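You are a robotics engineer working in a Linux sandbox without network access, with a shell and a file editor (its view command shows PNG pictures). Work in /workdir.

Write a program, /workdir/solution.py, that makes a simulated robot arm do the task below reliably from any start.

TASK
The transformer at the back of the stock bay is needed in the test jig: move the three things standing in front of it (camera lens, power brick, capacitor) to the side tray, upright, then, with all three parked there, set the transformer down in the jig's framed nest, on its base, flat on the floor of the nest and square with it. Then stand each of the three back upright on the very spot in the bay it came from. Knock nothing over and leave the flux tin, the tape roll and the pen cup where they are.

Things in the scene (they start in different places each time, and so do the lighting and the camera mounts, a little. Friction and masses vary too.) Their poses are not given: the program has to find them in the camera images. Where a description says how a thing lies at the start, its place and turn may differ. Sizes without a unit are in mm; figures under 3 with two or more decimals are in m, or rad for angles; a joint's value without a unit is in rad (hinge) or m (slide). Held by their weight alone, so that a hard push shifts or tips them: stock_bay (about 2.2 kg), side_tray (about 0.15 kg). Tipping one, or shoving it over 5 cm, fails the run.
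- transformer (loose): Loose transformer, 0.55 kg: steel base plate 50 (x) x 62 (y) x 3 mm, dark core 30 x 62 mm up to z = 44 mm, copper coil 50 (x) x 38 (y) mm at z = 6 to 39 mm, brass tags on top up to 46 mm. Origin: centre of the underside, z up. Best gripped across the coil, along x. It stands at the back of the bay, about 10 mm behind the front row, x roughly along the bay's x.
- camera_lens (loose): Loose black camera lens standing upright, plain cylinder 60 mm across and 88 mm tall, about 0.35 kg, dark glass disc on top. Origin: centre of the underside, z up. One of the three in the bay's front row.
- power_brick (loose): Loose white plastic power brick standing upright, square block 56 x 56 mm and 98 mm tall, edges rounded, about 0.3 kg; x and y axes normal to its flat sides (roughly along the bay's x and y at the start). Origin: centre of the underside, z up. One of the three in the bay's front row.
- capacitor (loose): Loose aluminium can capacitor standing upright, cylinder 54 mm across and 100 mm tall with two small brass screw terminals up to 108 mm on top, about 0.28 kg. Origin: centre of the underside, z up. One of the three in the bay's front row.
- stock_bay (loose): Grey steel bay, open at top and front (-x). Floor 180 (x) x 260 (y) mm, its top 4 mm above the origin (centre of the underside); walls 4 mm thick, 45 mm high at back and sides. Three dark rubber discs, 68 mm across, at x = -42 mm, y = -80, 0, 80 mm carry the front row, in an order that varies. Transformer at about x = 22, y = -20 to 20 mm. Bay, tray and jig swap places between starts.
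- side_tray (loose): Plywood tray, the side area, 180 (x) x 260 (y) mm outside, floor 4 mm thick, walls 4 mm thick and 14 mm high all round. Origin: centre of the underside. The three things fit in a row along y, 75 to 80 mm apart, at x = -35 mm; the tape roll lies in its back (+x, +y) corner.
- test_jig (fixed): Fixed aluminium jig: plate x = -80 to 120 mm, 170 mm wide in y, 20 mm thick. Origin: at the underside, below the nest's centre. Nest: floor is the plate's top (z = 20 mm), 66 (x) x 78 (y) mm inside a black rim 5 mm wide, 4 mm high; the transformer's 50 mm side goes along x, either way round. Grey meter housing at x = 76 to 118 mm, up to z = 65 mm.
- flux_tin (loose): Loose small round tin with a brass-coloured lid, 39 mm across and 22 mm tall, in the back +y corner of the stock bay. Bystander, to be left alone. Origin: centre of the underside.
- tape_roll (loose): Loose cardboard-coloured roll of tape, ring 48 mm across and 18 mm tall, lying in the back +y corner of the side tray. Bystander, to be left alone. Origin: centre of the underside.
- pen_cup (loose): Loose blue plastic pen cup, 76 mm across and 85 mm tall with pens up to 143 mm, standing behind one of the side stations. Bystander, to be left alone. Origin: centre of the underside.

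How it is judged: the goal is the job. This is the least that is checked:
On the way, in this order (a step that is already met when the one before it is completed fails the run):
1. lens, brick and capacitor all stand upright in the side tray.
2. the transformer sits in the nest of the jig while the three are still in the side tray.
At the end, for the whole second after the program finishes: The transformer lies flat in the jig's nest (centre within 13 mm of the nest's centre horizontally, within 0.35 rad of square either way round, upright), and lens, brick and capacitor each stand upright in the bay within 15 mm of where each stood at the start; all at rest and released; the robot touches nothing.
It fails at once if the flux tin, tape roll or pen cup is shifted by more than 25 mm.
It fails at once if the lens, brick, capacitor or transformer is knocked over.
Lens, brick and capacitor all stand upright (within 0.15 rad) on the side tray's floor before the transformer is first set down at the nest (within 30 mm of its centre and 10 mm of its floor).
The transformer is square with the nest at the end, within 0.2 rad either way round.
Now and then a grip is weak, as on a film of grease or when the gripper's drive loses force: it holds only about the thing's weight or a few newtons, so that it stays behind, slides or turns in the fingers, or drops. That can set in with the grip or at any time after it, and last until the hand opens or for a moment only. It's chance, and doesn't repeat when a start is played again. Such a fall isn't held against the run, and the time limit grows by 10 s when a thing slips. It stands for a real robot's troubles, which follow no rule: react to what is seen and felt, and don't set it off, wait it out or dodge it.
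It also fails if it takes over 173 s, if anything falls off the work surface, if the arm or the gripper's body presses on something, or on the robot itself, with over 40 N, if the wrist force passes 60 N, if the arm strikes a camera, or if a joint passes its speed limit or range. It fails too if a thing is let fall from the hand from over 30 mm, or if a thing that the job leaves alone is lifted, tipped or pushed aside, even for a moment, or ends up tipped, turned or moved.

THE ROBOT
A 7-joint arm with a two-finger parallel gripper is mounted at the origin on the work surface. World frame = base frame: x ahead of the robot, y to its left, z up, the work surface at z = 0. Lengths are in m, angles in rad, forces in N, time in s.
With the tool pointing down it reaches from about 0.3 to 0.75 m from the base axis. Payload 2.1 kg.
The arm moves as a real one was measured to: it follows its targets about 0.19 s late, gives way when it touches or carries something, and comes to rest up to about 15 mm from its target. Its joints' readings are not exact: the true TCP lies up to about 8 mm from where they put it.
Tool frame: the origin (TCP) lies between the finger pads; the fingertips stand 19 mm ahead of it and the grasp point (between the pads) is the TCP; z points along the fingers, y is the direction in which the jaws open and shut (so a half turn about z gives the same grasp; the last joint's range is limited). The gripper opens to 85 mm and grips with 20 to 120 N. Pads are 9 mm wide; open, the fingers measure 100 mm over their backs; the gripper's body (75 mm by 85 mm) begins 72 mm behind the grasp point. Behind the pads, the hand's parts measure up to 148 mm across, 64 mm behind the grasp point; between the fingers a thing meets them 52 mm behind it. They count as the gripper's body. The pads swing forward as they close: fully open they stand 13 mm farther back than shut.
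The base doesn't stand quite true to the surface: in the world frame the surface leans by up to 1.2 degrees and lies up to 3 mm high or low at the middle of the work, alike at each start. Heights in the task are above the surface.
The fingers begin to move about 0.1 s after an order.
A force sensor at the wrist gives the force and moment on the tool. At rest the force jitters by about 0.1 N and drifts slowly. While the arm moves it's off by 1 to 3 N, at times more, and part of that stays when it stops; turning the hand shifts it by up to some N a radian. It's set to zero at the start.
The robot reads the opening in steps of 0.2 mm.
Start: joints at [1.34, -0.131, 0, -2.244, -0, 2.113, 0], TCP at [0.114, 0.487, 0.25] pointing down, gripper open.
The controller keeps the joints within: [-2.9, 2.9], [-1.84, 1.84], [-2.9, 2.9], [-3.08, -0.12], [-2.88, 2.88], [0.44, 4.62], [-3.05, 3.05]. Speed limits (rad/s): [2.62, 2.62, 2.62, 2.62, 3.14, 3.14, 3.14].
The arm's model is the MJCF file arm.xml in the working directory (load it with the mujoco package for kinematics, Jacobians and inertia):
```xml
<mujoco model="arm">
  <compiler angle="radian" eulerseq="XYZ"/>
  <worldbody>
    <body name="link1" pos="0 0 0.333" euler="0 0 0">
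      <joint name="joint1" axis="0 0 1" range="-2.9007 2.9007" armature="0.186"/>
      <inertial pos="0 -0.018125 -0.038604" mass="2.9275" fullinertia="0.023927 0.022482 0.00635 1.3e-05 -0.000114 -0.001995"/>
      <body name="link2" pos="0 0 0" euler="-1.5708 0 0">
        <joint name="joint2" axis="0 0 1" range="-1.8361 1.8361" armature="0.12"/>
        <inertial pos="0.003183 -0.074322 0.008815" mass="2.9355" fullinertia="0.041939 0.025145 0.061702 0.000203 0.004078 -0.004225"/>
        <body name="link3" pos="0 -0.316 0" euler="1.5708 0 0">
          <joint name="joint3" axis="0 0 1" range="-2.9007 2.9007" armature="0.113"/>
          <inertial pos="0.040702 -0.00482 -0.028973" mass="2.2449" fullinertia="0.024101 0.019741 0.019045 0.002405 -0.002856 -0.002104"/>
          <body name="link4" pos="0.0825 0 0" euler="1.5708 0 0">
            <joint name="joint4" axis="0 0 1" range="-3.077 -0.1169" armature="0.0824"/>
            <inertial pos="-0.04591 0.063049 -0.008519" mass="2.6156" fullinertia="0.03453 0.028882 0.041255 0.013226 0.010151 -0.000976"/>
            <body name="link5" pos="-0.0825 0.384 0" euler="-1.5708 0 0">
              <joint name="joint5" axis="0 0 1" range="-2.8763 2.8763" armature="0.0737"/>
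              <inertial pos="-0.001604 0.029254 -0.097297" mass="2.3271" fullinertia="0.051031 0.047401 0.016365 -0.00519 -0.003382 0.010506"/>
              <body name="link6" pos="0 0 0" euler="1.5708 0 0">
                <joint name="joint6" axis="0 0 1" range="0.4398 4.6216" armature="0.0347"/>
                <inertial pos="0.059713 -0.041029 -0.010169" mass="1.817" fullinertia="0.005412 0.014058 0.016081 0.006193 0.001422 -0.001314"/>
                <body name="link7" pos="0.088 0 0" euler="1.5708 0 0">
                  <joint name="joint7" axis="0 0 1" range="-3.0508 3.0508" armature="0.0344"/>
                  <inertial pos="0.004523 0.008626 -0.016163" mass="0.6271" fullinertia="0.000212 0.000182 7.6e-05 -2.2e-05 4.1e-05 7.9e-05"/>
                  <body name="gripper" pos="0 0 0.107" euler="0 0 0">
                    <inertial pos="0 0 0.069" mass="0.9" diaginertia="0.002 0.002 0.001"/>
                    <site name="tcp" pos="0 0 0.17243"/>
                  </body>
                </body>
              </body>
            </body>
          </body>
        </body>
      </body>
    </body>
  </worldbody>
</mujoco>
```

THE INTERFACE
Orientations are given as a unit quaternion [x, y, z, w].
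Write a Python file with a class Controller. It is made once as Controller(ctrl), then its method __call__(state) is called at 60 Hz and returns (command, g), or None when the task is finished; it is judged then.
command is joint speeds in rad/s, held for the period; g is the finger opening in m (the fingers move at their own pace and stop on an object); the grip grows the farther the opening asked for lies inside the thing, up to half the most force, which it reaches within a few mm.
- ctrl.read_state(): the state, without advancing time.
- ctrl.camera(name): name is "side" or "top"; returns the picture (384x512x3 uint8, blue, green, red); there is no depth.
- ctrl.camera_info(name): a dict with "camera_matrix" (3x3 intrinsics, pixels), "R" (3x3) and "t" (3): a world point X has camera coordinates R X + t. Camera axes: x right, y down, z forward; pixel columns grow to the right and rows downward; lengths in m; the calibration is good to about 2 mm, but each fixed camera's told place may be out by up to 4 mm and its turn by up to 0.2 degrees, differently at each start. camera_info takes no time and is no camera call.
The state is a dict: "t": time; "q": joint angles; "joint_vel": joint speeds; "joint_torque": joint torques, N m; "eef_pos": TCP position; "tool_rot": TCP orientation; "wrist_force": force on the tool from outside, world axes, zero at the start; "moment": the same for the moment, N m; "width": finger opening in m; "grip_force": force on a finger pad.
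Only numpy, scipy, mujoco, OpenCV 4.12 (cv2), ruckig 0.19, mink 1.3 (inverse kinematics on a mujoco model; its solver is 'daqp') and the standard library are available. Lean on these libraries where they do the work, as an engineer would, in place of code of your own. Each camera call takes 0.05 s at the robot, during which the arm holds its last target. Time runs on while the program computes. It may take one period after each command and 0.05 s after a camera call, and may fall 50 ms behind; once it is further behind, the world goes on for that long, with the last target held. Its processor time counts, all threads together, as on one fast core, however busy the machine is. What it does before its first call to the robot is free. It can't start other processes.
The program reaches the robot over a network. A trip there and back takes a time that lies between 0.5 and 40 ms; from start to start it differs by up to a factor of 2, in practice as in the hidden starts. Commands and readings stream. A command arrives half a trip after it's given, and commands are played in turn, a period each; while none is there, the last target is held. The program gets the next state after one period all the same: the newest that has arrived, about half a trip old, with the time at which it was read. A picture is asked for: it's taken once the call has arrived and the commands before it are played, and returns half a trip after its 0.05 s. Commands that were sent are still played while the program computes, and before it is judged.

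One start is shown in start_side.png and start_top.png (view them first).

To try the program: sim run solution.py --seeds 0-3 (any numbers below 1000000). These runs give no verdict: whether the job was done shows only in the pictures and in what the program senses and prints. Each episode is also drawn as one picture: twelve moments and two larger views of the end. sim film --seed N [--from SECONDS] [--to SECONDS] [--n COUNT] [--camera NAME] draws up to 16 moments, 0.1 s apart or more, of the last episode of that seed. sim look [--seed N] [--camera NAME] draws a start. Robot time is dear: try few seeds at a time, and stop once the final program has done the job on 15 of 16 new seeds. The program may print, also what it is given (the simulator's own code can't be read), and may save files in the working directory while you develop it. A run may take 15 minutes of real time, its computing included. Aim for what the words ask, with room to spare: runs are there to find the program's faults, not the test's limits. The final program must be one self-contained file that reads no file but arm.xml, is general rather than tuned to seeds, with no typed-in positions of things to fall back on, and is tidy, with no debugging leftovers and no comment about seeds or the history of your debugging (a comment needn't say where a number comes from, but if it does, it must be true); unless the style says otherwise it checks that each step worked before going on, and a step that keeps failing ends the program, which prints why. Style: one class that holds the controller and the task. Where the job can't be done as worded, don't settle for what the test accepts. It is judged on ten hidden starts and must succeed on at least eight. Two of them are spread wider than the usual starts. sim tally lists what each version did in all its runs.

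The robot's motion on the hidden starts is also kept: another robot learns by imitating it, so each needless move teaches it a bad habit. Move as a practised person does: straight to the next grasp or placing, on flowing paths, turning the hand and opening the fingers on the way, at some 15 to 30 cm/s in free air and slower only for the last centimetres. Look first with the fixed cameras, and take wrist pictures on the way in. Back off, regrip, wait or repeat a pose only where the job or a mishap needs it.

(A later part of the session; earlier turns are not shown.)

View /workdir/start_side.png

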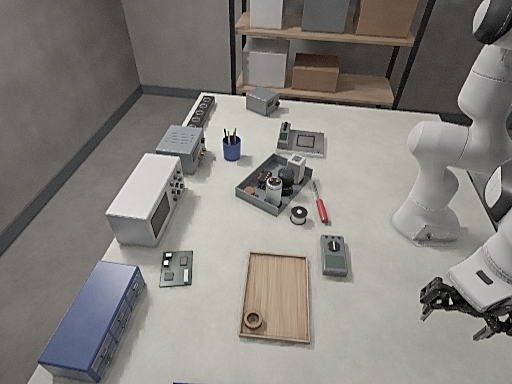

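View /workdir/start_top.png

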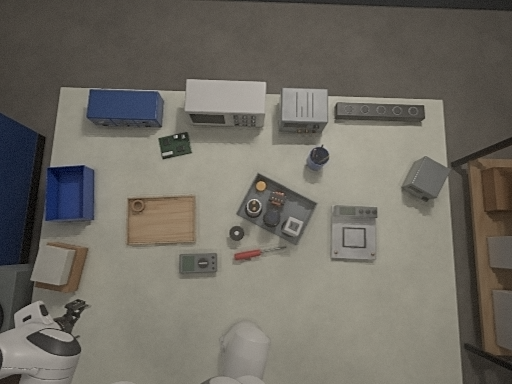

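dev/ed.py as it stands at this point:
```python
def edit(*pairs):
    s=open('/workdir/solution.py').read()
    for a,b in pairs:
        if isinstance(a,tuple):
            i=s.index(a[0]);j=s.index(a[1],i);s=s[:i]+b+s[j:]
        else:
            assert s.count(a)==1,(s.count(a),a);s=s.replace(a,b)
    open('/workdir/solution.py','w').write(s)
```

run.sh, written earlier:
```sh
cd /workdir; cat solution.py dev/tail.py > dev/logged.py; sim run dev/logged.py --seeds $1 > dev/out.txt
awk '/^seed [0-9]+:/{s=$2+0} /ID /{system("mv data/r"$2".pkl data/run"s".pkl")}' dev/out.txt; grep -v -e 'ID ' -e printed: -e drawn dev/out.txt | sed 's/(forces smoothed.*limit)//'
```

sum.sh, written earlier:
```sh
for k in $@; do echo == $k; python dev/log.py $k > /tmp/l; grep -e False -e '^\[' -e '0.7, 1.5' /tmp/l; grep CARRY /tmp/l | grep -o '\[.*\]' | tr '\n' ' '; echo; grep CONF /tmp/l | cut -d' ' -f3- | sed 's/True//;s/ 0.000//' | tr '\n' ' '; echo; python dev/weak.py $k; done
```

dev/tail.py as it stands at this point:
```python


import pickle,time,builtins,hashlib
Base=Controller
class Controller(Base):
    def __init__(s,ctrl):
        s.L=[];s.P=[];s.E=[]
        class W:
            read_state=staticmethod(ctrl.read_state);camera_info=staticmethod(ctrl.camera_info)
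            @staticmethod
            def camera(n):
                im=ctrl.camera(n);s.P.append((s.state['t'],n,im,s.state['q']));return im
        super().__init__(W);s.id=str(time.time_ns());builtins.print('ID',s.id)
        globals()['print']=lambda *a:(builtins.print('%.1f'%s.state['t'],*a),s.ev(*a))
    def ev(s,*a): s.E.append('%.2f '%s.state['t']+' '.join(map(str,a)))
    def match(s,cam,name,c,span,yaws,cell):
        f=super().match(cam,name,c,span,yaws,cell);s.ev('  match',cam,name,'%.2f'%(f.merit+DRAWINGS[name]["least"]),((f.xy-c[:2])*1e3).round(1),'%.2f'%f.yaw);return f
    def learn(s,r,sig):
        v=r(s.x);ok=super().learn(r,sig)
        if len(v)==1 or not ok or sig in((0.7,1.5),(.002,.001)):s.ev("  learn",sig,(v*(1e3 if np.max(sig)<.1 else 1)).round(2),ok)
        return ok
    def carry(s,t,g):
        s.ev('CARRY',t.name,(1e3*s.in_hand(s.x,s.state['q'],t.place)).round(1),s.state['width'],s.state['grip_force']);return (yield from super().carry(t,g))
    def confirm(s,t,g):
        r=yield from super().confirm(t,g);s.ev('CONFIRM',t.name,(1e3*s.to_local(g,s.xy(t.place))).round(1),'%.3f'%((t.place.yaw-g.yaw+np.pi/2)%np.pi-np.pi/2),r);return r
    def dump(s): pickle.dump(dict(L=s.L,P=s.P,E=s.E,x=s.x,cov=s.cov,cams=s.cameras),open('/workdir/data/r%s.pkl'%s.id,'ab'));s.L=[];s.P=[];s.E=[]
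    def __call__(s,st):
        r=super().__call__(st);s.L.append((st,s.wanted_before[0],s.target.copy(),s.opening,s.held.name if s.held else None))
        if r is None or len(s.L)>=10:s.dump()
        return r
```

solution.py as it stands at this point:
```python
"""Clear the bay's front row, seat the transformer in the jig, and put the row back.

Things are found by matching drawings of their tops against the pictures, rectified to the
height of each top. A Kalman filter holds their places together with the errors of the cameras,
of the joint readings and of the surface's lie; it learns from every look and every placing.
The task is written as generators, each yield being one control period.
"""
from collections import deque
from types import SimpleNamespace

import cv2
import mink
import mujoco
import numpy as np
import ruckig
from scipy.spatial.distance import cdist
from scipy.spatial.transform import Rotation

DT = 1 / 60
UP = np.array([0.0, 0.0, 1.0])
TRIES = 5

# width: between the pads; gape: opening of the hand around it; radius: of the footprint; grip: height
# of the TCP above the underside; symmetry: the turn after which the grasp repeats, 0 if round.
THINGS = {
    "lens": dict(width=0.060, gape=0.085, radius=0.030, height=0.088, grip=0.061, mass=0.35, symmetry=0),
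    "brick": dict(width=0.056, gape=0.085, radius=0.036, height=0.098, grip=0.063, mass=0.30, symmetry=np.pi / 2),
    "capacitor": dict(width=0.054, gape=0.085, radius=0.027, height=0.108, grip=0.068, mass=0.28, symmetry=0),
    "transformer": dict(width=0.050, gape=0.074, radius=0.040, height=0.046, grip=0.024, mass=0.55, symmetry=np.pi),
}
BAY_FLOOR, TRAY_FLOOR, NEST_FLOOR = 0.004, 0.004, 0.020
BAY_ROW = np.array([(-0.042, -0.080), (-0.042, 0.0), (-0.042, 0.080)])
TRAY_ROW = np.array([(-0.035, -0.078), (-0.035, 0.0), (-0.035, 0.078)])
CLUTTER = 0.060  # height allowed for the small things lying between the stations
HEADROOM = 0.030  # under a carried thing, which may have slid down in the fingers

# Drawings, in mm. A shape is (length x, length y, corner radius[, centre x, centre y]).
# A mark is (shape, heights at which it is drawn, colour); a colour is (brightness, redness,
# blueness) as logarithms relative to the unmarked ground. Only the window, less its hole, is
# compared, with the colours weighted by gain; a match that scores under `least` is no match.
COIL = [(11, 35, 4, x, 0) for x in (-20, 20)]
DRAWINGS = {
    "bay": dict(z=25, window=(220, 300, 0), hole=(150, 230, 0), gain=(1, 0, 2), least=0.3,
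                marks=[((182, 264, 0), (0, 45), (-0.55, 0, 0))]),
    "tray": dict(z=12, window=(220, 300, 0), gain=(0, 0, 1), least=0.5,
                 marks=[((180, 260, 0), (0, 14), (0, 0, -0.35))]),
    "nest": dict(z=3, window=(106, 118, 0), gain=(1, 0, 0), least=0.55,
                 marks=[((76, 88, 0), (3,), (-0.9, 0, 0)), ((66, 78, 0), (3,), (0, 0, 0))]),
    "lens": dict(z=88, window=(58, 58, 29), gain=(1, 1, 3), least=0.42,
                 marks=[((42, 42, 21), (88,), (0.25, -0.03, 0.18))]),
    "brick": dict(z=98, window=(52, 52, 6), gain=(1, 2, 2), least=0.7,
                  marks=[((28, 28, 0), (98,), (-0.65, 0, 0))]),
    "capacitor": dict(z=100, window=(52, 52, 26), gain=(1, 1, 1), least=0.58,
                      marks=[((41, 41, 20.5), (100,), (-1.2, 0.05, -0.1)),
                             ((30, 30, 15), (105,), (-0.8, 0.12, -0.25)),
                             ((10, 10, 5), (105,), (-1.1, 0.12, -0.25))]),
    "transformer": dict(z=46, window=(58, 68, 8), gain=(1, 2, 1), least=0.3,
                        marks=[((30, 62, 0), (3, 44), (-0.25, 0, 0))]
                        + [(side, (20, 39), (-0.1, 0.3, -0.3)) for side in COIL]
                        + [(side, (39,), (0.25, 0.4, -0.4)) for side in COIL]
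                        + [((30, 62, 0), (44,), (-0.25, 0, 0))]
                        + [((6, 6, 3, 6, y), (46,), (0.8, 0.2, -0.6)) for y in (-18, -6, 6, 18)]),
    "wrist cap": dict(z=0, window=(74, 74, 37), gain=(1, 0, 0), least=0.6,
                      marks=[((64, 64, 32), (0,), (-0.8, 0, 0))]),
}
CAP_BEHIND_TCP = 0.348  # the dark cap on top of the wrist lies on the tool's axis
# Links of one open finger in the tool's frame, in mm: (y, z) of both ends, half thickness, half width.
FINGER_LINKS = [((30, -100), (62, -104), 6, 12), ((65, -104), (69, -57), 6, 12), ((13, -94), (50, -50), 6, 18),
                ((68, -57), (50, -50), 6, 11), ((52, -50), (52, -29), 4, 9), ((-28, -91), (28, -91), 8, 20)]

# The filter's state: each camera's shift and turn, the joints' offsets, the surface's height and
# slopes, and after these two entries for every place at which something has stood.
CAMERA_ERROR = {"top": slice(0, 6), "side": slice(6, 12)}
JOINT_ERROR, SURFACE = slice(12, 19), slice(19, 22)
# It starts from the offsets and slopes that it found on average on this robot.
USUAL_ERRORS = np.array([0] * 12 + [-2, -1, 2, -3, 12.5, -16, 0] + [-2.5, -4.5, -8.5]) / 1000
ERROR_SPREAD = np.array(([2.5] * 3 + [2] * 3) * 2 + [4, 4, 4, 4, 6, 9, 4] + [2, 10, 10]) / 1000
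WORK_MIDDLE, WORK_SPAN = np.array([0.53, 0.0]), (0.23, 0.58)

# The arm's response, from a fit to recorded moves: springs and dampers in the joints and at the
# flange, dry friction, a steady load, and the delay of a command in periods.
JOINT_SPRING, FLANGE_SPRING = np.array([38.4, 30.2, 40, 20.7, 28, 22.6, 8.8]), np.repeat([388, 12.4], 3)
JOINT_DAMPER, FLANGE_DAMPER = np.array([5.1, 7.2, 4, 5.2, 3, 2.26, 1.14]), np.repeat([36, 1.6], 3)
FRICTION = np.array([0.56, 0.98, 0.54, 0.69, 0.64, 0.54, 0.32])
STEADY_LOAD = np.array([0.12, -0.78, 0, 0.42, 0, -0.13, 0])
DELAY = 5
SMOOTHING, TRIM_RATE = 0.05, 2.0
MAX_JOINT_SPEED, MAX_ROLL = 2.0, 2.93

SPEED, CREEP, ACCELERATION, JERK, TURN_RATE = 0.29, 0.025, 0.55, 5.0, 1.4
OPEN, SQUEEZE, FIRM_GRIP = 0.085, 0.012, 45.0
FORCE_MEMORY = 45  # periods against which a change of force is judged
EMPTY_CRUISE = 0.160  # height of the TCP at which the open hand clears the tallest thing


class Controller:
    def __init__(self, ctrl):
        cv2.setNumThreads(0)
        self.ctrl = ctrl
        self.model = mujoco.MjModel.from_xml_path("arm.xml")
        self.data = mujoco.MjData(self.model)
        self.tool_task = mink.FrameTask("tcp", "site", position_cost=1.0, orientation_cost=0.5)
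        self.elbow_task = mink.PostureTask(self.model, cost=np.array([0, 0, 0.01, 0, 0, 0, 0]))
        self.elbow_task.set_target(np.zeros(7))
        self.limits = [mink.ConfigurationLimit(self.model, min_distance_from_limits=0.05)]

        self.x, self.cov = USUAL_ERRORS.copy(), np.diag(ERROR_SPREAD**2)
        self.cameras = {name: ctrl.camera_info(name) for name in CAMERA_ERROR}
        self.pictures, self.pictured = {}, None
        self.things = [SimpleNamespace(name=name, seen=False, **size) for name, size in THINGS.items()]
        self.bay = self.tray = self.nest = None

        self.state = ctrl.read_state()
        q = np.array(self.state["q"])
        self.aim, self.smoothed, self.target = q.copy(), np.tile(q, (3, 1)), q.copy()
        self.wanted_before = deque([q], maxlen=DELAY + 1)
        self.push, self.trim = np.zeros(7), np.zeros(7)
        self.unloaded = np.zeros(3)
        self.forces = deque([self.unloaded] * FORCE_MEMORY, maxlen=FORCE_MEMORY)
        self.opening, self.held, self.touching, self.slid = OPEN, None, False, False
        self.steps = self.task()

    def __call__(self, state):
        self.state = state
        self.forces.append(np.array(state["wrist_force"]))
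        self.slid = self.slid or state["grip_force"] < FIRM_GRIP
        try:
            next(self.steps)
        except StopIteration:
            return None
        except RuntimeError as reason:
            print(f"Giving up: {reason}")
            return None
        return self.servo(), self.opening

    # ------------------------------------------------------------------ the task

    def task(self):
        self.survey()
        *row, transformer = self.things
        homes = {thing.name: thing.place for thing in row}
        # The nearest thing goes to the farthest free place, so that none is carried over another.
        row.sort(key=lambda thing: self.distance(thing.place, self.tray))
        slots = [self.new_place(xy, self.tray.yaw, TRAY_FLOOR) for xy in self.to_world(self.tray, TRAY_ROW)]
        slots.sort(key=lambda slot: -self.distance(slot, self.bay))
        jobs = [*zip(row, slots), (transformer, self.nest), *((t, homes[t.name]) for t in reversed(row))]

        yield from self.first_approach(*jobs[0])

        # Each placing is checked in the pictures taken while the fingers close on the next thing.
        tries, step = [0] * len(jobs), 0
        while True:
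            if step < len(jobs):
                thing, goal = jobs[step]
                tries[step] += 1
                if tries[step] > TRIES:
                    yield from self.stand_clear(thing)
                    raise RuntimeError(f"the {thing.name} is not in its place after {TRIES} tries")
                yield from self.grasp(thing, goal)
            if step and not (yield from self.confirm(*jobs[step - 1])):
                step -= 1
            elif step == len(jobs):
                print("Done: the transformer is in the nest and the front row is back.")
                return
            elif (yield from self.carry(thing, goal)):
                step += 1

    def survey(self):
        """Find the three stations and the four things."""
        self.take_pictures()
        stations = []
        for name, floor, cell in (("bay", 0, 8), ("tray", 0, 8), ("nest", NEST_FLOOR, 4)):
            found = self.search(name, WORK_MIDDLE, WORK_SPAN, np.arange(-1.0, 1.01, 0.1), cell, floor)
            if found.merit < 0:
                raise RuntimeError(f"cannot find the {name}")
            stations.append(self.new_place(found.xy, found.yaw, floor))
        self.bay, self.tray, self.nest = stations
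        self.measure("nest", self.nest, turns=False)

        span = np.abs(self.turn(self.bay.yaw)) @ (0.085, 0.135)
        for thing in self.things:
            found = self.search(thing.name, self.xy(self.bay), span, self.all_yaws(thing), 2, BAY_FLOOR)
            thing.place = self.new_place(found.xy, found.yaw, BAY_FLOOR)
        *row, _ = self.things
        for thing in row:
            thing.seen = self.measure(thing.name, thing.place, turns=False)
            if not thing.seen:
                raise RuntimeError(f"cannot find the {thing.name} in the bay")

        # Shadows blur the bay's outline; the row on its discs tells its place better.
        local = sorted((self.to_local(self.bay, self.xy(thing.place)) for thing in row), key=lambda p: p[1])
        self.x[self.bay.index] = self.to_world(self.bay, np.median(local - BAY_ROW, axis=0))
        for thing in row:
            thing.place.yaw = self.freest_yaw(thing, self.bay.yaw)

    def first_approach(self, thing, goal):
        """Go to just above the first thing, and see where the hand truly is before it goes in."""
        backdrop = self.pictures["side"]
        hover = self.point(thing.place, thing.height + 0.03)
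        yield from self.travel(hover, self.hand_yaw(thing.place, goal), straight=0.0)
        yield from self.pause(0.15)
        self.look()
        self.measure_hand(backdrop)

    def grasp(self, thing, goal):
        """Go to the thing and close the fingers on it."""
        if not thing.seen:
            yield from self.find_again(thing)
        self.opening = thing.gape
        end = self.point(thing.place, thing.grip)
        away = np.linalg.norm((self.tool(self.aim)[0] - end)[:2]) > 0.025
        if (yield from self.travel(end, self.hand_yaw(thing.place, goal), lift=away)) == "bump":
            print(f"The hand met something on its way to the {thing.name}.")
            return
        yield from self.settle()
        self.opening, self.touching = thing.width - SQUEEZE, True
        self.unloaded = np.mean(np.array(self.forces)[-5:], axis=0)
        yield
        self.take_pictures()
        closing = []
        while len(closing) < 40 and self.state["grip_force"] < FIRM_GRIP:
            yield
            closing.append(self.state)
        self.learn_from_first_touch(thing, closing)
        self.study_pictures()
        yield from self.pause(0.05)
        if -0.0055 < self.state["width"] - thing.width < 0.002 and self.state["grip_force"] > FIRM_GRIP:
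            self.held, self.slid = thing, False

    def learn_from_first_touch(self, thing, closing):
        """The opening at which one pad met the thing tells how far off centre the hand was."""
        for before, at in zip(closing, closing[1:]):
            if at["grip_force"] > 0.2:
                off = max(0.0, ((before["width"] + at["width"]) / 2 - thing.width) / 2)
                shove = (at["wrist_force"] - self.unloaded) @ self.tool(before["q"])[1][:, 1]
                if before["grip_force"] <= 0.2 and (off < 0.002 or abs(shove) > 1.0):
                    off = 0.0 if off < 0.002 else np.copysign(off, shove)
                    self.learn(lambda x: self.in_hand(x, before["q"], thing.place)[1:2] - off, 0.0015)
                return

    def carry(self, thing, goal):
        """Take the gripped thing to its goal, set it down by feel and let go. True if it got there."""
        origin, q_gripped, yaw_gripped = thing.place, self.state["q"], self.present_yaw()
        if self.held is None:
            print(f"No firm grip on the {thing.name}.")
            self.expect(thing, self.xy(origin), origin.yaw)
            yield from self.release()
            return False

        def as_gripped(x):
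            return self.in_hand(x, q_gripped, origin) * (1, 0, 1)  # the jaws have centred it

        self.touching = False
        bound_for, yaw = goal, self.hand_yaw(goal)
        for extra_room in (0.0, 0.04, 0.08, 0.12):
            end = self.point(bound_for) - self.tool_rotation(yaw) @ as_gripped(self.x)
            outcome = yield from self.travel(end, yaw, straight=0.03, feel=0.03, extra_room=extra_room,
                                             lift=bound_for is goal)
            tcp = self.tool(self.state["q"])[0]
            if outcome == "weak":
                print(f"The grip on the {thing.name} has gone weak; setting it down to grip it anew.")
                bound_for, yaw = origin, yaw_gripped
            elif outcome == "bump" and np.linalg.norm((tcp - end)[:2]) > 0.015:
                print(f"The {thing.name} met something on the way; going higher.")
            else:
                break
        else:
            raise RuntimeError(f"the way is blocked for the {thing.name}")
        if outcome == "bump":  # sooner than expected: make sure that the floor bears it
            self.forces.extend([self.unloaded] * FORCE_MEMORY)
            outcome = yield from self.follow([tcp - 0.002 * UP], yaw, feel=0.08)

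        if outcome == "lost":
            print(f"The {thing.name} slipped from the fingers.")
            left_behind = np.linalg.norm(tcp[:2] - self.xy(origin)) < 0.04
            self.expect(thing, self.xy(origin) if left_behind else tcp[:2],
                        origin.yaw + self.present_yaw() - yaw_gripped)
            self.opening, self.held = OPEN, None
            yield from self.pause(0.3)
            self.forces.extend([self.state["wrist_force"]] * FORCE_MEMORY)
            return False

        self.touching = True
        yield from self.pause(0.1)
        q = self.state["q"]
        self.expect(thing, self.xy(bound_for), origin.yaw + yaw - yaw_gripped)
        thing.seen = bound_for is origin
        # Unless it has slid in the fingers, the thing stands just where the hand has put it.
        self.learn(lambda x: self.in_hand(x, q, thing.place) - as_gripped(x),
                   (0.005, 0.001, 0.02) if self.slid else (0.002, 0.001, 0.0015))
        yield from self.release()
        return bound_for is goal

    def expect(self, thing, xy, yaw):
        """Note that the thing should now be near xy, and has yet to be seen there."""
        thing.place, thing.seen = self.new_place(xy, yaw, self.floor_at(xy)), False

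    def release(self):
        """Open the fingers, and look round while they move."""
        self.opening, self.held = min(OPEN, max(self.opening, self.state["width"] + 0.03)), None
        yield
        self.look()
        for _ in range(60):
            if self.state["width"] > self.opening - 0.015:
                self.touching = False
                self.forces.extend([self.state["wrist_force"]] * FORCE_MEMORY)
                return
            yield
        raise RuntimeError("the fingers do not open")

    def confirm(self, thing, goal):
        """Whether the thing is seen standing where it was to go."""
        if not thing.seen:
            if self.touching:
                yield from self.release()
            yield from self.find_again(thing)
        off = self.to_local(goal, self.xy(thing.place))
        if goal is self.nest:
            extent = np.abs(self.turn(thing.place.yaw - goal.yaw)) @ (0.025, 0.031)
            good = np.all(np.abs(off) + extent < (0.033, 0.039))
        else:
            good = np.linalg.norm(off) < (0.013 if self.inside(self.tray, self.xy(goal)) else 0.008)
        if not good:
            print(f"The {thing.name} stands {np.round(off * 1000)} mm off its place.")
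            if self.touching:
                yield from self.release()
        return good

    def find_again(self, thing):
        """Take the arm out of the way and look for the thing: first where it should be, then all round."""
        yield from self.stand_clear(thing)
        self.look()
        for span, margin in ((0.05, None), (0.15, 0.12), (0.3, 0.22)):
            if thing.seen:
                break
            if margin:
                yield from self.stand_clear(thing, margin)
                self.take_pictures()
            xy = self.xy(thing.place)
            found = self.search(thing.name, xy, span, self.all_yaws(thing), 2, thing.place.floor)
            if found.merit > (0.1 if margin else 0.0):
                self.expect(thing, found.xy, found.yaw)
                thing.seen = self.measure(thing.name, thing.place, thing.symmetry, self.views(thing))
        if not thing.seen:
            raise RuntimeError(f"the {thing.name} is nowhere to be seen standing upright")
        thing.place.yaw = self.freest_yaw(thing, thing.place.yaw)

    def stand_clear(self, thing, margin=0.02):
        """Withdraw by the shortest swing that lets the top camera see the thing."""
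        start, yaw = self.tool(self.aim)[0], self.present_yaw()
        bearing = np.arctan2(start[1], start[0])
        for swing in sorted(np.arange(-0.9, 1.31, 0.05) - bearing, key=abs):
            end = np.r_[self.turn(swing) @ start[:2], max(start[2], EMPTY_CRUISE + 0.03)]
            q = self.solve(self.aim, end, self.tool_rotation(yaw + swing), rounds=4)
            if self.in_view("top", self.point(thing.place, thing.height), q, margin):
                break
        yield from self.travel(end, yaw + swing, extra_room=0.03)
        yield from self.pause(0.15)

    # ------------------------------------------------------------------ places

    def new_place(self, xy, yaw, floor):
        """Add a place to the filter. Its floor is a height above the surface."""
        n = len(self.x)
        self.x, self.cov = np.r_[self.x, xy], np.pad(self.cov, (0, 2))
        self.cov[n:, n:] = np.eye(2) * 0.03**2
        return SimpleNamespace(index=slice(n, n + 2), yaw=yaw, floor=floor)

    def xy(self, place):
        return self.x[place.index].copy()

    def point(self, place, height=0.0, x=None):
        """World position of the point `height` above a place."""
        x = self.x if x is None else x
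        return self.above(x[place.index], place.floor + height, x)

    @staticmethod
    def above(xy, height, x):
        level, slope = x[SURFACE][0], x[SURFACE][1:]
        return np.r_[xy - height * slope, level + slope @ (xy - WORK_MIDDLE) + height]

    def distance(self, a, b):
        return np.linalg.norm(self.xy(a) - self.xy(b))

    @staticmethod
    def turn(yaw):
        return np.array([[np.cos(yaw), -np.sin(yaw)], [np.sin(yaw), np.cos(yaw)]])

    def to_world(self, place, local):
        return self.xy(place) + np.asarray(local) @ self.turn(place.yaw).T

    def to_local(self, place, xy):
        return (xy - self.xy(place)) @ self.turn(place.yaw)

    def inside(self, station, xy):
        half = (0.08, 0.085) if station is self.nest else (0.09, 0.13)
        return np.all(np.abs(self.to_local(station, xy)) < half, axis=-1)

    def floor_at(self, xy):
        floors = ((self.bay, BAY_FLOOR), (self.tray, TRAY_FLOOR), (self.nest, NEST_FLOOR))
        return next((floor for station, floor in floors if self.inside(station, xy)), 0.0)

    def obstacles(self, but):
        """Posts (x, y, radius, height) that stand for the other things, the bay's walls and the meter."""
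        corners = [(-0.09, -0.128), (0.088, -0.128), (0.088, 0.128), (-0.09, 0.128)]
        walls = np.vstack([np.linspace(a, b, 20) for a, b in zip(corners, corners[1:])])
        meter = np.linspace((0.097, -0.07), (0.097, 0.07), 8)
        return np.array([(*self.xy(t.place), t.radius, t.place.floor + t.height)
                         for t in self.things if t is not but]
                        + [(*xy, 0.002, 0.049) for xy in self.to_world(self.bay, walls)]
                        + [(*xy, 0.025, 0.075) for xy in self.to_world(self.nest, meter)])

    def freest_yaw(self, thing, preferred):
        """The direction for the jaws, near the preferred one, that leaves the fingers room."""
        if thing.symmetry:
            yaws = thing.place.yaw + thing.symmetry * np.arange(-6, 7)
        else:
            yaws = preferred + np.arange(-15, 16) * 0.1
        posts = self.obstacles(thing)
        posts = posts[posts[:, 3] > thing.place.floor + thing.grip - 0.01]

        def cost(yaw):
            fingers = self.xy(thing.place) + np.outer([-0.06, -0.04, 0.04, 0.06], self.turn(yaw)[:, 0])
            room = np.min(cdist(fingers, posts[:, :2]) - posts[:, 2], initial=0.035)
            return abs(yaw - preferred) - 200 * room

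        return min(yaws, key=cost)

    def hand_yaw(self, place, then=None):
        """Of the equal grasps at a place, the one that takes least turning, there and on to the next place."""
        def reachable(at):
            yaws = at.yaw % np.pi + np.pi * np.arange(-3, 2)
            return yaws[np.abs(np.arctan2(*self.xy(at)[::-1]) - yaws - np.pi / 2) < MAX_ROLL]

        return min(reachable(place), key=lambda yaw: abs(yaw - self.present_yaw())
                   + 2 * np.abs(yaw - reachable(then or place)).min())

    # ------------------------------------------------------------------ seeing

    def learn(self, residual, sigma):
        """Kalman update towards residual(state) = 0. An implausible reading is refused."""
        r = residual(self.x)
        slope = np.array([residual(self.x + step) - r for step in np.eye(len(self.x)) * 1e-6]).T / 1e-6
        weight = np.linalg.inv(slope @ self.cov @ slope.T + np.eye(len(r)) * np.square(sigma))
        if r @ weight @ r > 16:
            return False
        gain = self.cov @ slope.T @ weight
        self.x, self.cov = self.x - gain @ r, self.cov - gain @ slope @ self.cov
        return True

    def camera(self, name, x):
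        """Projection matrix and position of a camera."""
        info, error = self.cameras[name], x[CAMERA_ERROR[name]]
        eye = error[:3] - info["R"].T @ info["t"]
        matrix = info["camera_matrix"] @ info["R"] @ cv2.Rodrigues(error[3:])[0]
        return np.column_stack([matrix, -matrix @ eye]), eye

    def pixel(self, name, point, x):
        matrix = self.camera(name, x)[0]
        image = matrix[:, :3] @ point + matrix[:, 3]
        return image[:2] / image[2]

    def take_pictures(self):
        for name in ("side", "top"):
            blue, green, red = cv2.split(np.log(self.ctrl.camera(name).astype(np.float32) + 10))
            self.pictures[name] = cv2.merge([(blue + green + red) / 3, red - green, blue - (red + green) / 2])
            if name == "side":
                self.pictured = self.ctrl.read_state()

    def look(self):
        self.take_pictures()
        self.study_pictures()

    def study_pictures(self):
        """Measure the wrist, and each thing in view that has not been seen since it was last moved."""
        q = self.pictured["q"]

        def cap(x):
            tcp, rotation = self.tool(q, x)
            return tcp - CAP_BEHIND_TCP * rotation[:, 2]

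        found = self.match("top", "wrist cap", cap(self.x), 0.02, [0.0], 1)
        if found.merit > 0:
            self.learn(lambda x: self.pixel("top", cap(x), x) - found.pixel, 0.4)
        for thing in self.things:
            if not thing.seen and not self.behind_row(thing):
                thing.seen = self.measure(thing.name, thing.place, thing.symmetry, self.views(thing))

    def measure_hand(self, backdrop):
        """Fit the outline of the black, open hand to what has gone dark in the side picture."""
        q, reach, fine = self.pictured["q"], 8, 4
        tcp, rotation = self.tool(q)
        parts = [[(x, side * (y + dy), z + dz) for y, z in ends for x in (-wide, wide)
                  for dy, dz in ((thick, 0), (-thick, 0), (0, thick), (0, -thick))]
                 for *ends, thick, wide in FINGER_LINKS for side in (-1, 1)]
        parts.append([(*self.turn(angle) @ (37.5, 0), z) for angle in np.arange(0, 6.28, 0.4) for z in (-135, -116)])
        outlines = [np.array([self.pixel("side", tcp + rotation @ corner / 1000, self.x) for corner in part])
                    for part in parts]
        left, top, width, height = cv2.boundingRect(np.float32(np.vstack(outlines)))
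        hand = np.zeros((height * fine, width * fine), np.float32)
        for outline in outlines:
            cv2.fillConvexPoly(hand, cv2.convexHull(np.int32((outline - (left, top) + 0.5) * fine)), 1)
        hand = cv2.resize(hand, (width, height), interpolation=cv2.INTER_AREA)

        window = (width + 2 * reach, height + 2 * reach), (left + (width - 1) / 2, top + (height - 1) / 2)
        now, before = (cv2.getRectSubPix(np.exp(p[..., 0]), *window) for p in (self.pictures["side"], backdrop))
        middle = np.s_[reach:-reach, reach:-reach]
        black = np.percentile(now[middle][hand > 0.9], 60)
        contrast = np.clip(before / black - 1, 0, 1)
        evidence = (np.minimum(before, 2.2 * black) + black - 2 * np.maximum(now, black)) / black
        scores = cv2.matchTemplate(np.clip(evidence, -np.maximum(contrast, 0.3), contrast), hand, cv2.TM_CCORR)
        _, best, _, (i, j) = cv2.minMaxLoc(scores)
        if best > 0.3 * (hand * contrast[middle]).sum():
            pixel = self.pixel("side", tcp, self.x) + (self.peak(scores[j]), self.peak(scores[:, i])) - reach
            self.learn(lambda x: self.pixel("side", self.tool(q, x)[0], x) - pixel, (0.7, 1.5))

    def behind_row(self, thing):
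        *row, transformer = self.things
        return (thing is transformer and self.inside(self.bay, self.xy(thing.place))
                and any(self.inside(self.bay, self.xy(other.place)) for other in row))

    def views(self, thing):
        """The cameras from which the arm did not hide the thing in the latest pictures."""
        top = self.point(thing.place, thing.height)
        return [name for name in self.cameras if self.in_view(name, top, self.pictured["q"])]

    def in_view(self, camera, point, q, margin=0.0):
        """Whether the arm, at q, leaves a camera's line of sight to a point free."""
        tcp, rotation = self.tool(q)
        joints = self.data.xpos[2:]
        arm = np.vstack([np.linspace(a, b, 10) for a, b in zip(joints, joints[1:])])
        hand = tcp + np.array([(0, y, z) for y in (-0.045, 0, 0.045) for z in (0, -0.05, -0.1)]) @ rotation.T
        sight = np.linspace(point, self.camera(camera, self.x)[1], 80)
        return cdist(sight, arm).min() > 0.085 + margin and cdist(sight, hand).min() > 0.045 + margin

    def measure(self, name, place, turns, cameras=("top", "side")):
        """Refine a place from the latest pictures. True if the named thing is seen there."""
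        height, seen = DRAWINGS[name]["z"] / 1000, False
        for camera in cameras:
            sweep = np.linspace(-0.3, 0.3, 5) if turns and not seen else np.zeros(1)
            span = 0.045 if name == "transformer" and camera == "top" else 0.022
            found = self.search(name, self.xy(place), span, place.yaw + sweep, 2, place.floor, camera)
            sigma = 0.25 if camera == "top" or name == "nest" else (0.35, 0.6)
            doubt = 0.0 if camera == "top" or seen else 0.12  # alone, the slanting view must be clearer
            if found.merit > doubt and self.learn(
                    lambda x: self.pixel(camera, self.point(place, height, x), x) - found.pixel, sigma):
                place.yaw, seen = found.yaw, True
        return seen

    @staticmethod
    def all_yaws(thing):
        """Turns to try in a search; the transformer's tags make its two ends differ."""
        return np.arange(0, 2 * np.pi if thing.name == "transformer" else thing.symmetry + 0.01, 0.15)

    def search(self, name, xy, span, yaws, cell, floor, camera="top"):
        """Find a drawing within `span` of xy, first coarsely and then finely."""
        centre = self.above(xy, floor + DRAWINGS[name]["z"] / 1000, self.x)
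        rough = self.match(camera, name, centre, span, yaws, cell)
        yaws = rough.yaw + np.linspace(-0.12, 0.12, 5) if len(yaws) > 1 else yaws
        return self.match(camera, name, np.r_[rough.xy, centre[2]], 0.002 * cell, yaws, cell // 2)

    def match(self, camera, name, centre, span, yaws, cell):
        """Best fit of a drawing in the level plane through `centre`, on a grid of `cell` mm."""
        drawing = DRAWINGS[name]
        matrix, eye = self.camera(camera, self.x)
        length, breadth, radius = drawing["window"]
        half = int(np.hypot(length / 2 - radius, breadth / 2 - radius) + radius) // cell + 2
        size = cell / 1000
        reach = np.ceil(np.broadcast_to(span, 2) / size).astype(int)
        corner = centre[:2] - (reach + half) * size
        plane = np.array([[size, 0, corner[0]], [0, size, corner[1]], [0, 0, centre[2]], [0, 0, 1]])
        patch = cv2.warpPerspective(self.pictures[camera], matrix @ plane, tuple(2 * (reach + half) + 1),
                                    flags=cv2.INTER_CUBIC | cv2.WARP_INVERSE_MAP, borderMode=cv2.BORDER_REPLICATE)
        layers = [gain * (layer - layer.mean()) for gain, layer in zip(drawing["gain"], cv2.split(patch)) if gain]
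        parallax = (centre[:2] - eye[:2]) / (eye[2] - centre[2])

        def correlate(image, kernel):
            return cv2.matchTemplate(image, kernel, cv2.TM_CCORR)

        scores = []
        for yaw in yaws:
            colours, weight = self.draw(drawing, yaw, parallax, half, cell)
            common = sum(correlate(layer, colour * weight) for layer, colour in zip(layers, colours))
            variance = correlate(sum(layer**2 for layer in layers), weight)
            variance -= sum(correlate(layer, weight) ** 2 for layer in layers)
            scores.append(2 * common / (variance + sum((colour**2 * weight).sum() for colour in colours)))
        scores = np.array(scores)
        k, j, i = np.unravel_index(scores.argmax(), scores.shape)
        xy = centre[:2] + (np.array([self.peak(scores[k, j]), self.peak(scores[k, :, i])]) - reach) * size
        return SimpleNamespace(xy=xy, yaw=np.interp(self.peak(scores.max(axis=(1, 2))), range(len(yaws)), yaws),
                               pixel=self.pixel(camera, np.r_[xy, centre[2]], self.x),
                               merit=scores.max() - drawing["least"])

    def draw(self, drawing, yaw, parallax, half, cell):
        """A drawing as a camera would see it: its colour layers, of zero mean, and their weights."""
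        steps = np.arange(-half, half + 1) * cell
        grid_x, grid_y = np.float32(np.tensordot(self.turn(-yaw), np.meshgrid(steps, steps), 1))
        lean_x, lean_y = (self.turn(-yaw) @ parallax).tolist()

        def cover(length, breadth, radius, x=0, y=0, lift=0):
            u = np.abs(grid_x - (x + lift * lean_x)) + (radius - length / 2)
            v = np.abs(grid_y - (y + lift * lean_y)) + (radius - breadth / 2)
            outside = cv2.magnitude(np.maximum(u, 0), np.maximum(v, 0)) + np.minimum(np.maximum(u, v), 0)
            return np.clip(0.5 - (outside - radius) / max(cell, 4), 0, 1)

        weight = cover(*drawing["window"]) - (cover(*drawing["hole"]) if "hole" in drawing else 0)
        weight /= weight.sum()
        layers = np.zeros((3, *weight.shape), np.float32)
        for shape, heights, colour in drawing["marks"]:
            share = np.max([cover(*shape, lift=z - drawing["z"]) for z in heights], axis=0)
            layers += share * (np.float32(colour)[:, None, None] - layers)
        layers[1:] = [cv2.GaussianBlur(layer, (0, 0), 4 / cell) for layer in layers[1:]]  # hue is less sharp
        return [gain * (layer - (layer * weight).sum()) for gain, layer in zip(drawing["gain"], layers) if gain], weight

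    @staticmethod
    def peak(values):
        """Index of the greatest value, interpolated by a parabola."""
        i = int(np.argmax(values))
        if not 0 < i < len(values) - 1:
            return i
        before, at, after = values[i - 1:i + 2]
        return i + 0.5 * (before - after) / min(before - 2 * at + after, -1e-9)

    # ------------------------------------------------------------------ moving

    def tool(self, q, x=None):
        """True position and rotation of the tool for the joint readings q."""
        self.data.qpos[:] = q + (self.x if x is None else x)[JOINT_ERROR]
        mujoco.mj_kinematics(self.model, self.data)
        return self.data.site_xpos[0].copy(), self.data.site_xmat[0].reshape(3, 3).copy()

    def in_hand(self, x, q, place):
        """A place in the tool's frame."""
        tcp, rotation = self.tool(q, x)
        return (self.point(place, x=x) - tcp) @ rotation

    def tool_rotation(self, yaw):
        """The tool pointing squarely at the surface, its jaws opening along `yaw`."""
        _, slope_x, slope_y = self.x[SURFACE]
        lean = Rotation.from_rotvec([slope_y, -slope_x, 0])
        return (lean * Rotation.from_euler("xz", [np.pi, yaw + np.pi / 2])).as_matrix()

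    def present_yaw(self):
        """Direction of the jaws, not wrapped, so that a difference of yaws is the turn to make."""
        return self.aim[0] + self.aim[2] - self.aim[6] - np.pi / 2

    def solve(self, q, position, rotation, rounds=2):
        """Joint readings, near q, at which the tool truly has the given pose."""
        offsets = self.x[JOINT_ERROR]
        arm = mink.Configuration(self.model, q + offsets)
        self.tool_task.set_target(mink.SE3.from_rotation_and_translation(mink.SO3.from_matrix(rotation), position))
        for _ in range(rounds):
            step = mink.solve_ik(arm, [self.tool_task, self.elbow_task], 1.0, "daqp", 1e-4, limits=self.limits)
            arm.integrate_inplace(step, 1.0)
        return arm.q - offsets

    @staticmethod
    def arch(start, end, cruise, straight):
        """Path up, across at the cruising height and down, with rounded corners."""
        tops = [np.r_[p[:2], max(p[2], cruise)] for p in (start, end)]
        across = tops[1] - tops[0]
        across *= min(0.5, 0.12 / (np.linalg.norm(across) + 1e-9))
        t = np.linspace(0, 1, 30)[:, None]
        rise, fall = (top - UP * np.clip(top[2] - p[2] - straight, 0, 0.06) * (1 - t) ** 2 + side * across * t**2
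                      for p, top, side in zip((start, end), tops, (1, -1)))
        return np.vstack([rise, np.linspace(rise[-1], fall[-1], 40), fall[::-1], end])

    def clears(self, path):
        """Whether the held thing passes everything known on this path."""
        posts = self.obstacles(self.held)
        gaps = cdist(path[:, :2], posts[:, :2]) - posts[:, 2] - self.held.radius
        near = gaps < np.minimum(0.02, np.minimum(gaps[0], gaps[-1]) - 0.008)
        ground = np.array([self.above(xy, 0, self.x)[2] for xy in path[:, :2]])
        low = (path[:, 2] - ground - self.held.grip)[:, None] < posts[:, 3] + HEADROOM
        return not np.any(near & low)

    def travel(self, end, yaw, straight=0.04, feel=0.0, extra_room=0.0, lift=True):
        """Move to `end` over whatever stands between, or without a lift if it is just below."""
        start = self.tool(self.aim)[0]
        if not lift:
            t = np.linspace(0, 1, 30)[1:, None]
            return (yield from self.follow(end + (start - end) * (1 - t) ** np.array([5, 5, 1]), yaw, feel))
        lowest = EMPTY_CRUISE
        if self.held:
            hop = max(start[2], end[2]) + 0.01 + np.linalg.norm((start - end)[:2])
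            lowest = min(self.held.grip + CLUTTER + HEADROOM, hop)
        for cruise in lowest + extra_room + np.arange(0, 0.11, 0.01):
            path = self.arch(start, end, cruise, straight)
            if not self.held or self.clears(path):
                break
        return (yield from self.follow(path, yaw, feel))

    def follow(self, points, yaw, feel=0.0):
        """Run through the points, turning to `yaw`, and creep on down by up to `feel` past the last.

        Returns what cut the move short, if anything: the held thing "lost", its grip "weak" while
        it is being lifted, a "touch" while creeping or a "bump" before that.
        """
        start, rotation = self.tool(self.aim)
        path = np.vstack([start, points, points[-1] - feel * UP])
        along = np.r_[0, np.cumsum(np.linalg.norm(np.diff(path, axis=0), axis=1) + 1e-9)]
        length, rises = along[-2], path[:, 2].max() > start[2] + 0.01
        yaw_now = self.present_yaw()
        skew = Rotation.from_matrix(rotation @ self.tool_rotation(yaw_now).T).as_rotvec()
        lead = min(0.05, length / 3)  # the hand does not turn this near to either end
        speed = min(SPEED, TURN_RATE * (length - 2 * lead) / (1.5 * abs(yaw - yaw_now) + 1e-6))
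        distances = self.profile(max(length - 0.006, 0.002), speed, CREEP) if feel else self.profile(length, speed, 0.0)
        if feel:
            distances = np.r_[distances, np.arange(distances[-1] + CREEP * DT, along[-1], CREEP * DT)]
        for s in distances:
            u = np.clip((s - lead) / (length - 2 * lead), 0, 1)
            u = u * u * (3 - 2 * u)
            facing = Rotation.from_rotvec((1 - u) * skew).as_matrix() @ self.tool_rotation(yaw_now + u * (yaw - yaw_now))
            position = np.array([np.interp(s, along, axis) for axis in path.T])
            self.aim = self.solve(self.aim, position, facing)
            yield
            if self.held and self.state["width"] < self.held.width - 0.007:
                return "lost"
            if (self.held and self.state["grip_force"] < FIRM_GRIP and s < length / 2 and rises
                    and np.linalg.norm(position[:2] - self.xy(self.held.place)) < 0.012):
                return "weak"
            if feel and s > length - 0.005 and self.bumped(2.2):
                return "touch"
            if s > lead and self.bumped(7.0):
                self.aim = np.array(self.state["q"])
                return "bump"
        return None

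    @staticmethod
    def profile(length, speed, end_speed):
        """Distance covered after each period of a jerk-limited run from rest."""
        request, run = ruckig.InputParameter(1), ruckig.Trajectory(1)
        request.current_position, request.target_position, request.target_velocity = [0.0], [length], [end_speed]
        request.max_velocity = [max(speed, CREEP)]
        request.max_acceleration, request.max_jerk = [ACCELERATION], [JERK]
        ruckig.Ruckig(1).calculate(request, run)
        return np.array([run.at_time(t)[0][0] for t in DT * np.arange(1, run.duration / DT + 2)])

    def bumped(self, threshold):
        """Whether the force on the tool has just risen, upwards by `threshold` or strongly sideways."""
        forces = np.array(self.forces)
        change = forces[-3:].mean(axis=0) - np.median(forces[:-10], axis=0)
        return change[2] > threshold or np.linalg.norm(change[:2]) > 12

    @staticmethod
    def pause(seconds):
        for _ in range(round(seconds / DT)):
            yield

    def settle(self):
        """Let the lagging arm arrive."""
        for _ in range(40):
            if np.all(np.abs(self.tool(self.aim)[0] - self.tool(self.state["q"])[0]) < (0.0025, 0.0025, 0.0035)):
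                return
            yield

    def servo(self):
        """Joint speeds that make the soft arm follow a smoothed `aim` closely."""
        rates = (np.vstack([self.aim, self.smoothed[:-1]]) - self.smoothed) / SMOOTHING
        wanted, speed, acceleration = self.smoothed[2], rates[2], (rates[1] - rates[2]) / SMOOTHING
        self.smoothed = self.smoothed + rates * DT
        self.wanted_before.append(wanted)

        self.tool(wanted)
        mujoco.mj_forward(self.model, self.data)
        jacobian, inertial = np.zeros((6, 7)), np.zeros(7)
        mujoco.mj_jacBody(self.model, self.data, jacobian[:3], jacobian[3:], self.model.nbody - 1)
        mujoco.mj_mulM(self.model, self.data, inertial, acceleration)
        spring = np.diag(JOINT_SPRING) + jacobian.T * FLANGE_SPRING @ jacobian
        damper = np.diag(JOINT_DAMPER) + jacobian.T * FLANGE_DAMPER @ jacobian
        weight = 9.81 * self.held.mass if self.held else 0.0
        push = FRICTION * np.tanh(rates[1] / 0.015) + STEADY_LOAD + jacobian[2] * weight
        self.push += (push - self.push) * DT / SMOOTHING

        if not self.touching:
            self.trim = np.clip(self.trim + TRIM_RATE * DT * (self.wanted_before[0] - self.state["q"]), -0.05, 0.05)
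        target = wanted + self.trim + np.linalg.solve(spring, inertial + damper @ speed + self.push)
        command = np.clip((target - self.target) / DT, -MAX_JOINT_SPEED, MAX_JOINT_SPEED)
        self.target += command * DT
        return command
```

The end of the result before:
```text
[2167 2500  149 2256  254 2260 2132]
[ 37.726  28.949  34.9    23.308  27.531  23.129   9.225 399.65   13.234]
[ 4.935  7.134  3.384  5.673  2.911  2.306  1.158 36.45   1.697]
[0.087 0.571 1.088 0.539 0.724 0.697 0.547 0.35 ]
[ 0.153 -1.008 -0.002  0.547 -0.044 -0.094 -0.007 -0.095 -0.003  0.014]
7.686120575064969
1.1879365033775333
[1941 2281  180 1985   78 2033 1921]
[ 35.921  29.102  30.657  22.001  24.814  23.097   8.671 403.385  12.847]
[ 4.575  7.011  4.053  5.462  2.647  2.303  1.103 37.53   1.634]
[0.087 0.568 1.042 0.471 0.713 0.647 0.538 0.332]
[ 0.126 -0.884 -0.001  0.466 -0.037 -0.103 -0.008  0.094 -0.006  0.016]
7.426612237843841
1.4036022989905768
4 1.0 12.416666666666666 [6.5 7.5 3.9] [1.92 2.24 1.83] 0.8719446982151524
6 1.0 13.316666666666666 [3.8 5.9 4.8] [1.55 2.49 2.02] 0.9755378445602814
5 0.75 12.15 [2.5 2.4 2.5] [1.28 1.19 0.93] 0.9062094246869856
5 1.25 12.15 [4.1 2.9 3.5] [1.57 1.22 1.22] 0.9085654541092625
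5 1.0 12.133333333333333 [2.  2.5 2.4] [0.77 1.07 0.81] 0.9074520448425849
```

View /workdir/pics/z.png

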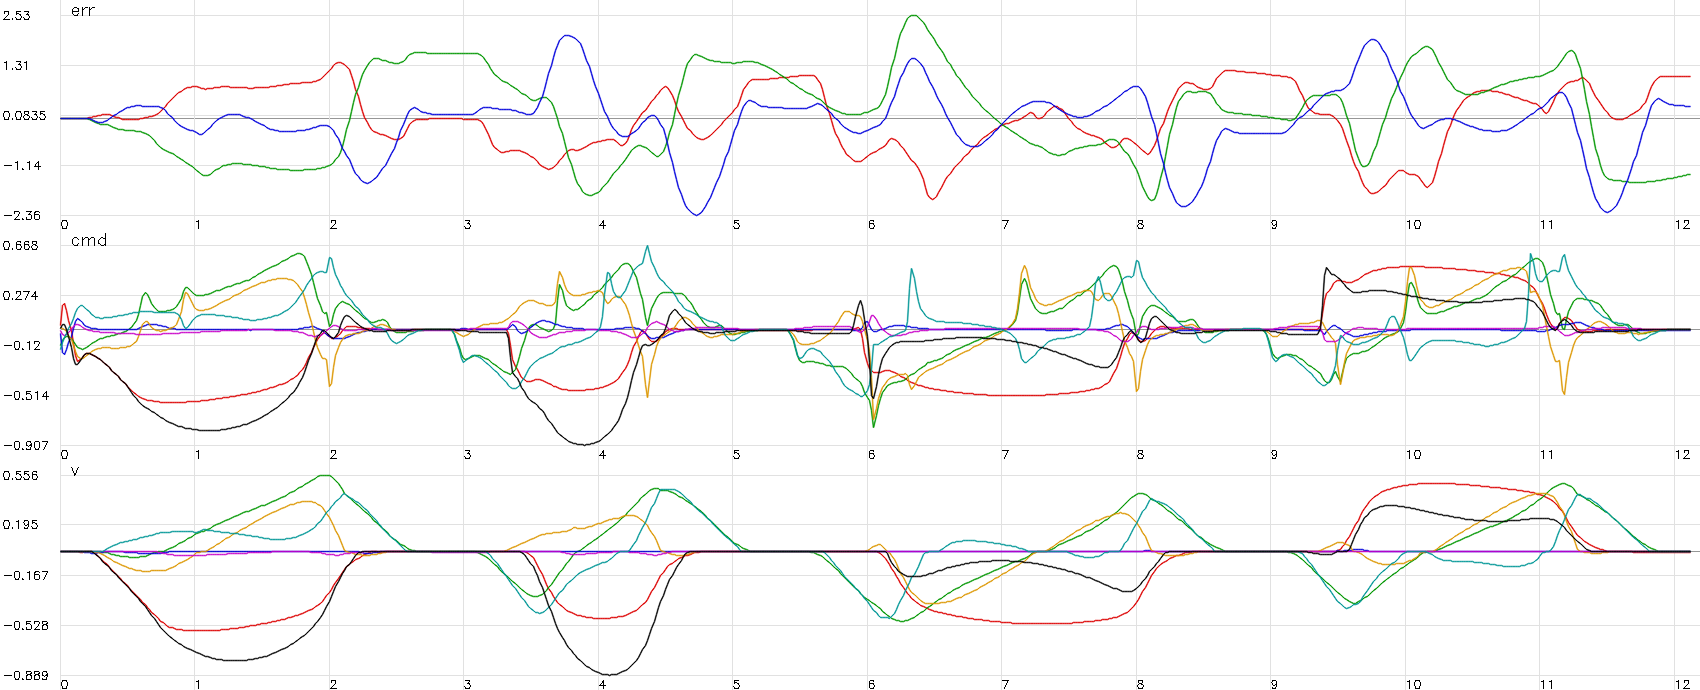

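```bash
cd /workdir/dev; python - <<'E'
from ed import edit
edit(
(("JOINT_SPRING, FLANGE_SPRING =","DELAY = 5"),'''JOINT_SPRING, FLANGE_SPRING = np.array([37.3, 29.3, 35, 22.2, 27, 23, 8.9]), np.repeat([398, 12.9], 3)
JOINT_DAMPER, FLANGE_DAMPER = np.array([4.9, 7.1, 3.7, 5.5, 2.9, 2.3, 1.14]), np.repeat([36.7, 1.65], 3)
FRICTION = np.array([0.57, 1.04, 0.52, 0.71, 0.65, 0.54, 0.33])
STEADY_LOAD = np.array([0.13, -0.9, 0, 0.48, 0, -0.1, 0])
'''),
("""                return "lost\"""","""                self.halt()
                return "lost\""""),
("""                self.aim = np.array(self.state["q"])
""","""                self.halt()
"""),
("""    def bumped""",'''    def halt(self):
        self.aim = np.array(self.state["q"])
        self.smoothed = np.tile(self.smoothed[-1], (3, 1))

    def bumped'''),
("""                self.expect(thing, found.xy, found.yaw)
""","""                thing.place = self.resting_place(thing, found)
"""),
("""    def stand_clear""",'''    def resting_place(self, thing, found):
        """Where a thing found from above stands; the side view tells if it has landed on top of something."""
        eye, top = self.camera("top", self.x)[1], DRAWINGS[thing.name]["z"] / 1000
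        sight = self.above(found.xy, thing.place.floor + top, self.x) - eye

        def point(floor):
            return eye + sight * (1 + (floor - thing.place.floor) / sight[2])

        floors = self.floor_at(found.xy) + np.arange(0, CLUTTER, 0.01)
        merits = [self.match("side", thing.name, point(floor), 0.007, [found.yaw], 1).merit for floor in floors]
        floor = floors[np.argmax(merits) if max(merits) > max(merits[0], 0) + 0.08 else 0]
        return self.new_place(point(floor)[:2], found.yaw, floor)

    def stand_clear'''),
)
E
cd ..; cat > dev/inject.py <<'E'

Logged=Controller
class Controller(Logged):
    n=0;t0=1e9
    def carry(s,t,g):
        s.n+=1;s.t0=s.state['t'];s.w=t.width;return (yield from super().carry(t,g))
    def __call__(s,st):
        r=super().__call__(st);f=FAULTS.get(s.n)
        if r and f and s.held and f[0]<st['t']-s.t0<f[0]+f[1]: r=(r[0],s.w+.001)
        return r
E
sed -i 's#> dev/logged.py;#> dev/logged.py; P=dev/logged.py; if [ -n "$2" ]; then P=dev/faulted.py; (cat dev/logged.py dev/inject.py; echo "FAULTS=$2") > $P; fi;#; s#sim run dev/logged.py#sim run $P#' dev/run.sh
sed -i 's/sig in((0.7,1.5),(.002,.001))/sig==(0.7,1.5) or len(v)==3/' dev/tail.py
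bash dev/run.sh 30-33 '{1:(0,.9),3:(1.3,.3),6:(1.2,.3),8:(1.0,.09),9:(1.9,.3)}'; bash dev/sum.sh 30 31 32 33;  sim tally | tail -2; ls -t pics | head -4
```

```text
seed 30: ran (23.76 s, 0.29 s of it while the program computed)
  peaks : {'wrist_N': 13.9, 'joint_speed': 0.37}
    5.8 The grip on the capacitor has gone weak; setting it down to grip it anew.
    16.3 The lens slipped from the fingers.
    22.4 Giving up: the lens is nowhere to be seen standing upright
seed 31: ran (24.09 s, 0.35 s of it while the program computed)
  peaks : {'wrist_N': 16.44, 'joint_speed': 0.41}
    5.5 The grip on the brick has gone weak; setting it down to grip it anew.
    18.0 The capacitor slipped from the fingers.
    22.7 Giving up: the capacitor is nowhere to be seen standing upright
seed 32: ran (22.64 s, 0.29 s of it while the program computed)
  peaks : {'wrist_N': 8.45, 'joint_speed': 0.3}
    5.4 The grip on the lens has gone weak; setting it down to grip it anew.
    15.3 The capacitor slipped from the fingers.
    21.2 Giving up: the capacitor is nowhere to be seen standing upright
seed 33: ran (41.29 s, 0.87 s of it while the program computed)
  peaks : {'wrist_N': 15.62, 'joint_speed': 0.39}
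    5.5 The grip on the capacitor has gone weak; setting it down to grip it anew.
    17.0 No firm grip on the lens.
    34.9 The transformer slipped from the fingers.
    39.6 Giving up: the transformer is nowhere to be seen standing upright
4 run
== 30
4.27   learn (0.7, 1.5) [0.68 2.16] True
[  1.9  -0.1   0.5   0.    1.5  -0.2  -1.6   0.7  -0.9  -0.9  -0.7   1.   -2.7  -1.3   1.7  -3.1  12.8 -13.3  -0.   -2.5  -4.7 -12.6]
[ 0.1 -1.  70.2] [ 0.2 -2.6 67.5] [ 1.8 -0.1 63.2] 
capacitor [-0.6 -0.3] 0.013  
30 cap@6 gf0 dw2.5 | cap@9 gf64 dw0.0 | len@14 gf0 dw5.8 -1.45 -0.18 -1.28
== 31
3.98   learn (0.7, 1.5) [0.53 0.47] True
[ -2.5   0.3  -0.6   0.6  -2.1  -0.4   2.4   1.6  -0.3  -0.8   1.3  -0.4  -2.6  -1.5   2.1  -3.2  16.3 -14.4   0.   -1.8  -5.1  -8.8]
[ 2.  -0.7 65.3] [ 2.  -1.2 63. ] [ 0.5  0.2 69.9] 
brick [-2.9  1.5] -0.010  
31 bri@5 gf0 dw2.2 | bri@8 gf64 dw0.0 | cap@16 gf0 dw5.8 -2.18  1.18 -0.45
== 32
3.92   learn (0.7, 1.5) [-0.11  0.72] True
[  1.1  -1.8  -1.3   1.6   0.6  -0.4  -0.6   0.8  -0.5  -0.4  -0.3   0.8  -0.9  -1.2   1.7  -1.9  11.8 -19.9  -0.   -2.5  -8.3  -7.5]
[-0.5 -0.3 62.6] [-0.7  0.4 58.9] [-1.2 -0.5 70. ] 
lens [-1.9 -2.1] 0.005  
32 len@5 gf0 dw3.0 | len@7 gf65 dw0.0 | cap@14 gf0 dw5.8 1.62 1.32 3.66
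== 33
3.90   learn (0.7, 1.5) [0.04 0.61] True
[  0.6  -0.7  -3.6   0.    0.1  -1.2   1.9   0.2   1.3   1.    0.9  -0.1  -3.1  -2.2   1.5  -3.7  17.1 -14.4   0.1  -3.6  -5.1  -9.5]
[ 0.4 -1.1 70. ] [-0.7 -1.7 67.4] [  9.6   2.7 183.7] [ 0.7 -0.5 63.3] [ 2.5  0.1 65.9] [ 1.7 -0.5 25.6] 
capacitor [-0.4  2. ] 0.013  capacitor [-0.4  2. ] 0.013  lens [-1.5 -2.4] 0.017  brick [0.3 0.9] 0.021  
33 cap@5 gf0 dw2.5 | cap@8 gf64 dw0.0 | len@19 gf64 dw0.0 | bri@26 gf65 dw0.0 | tra@33 gf0 dw5.8 -2.56  0.25 -1.51 -2.17  1.07 -0.28 -2.35  0.21 -0.56
version 7, dev/faulted.py: 4 runs, on seeds 30-33; peak wrist force 16 N, highest fall 68 mm, largest shift of a thing to be left alone 616 mm
The program as it stands hasn't run.
z.png
film_44_33.png
film_44_32.png
film_44_31.png
```

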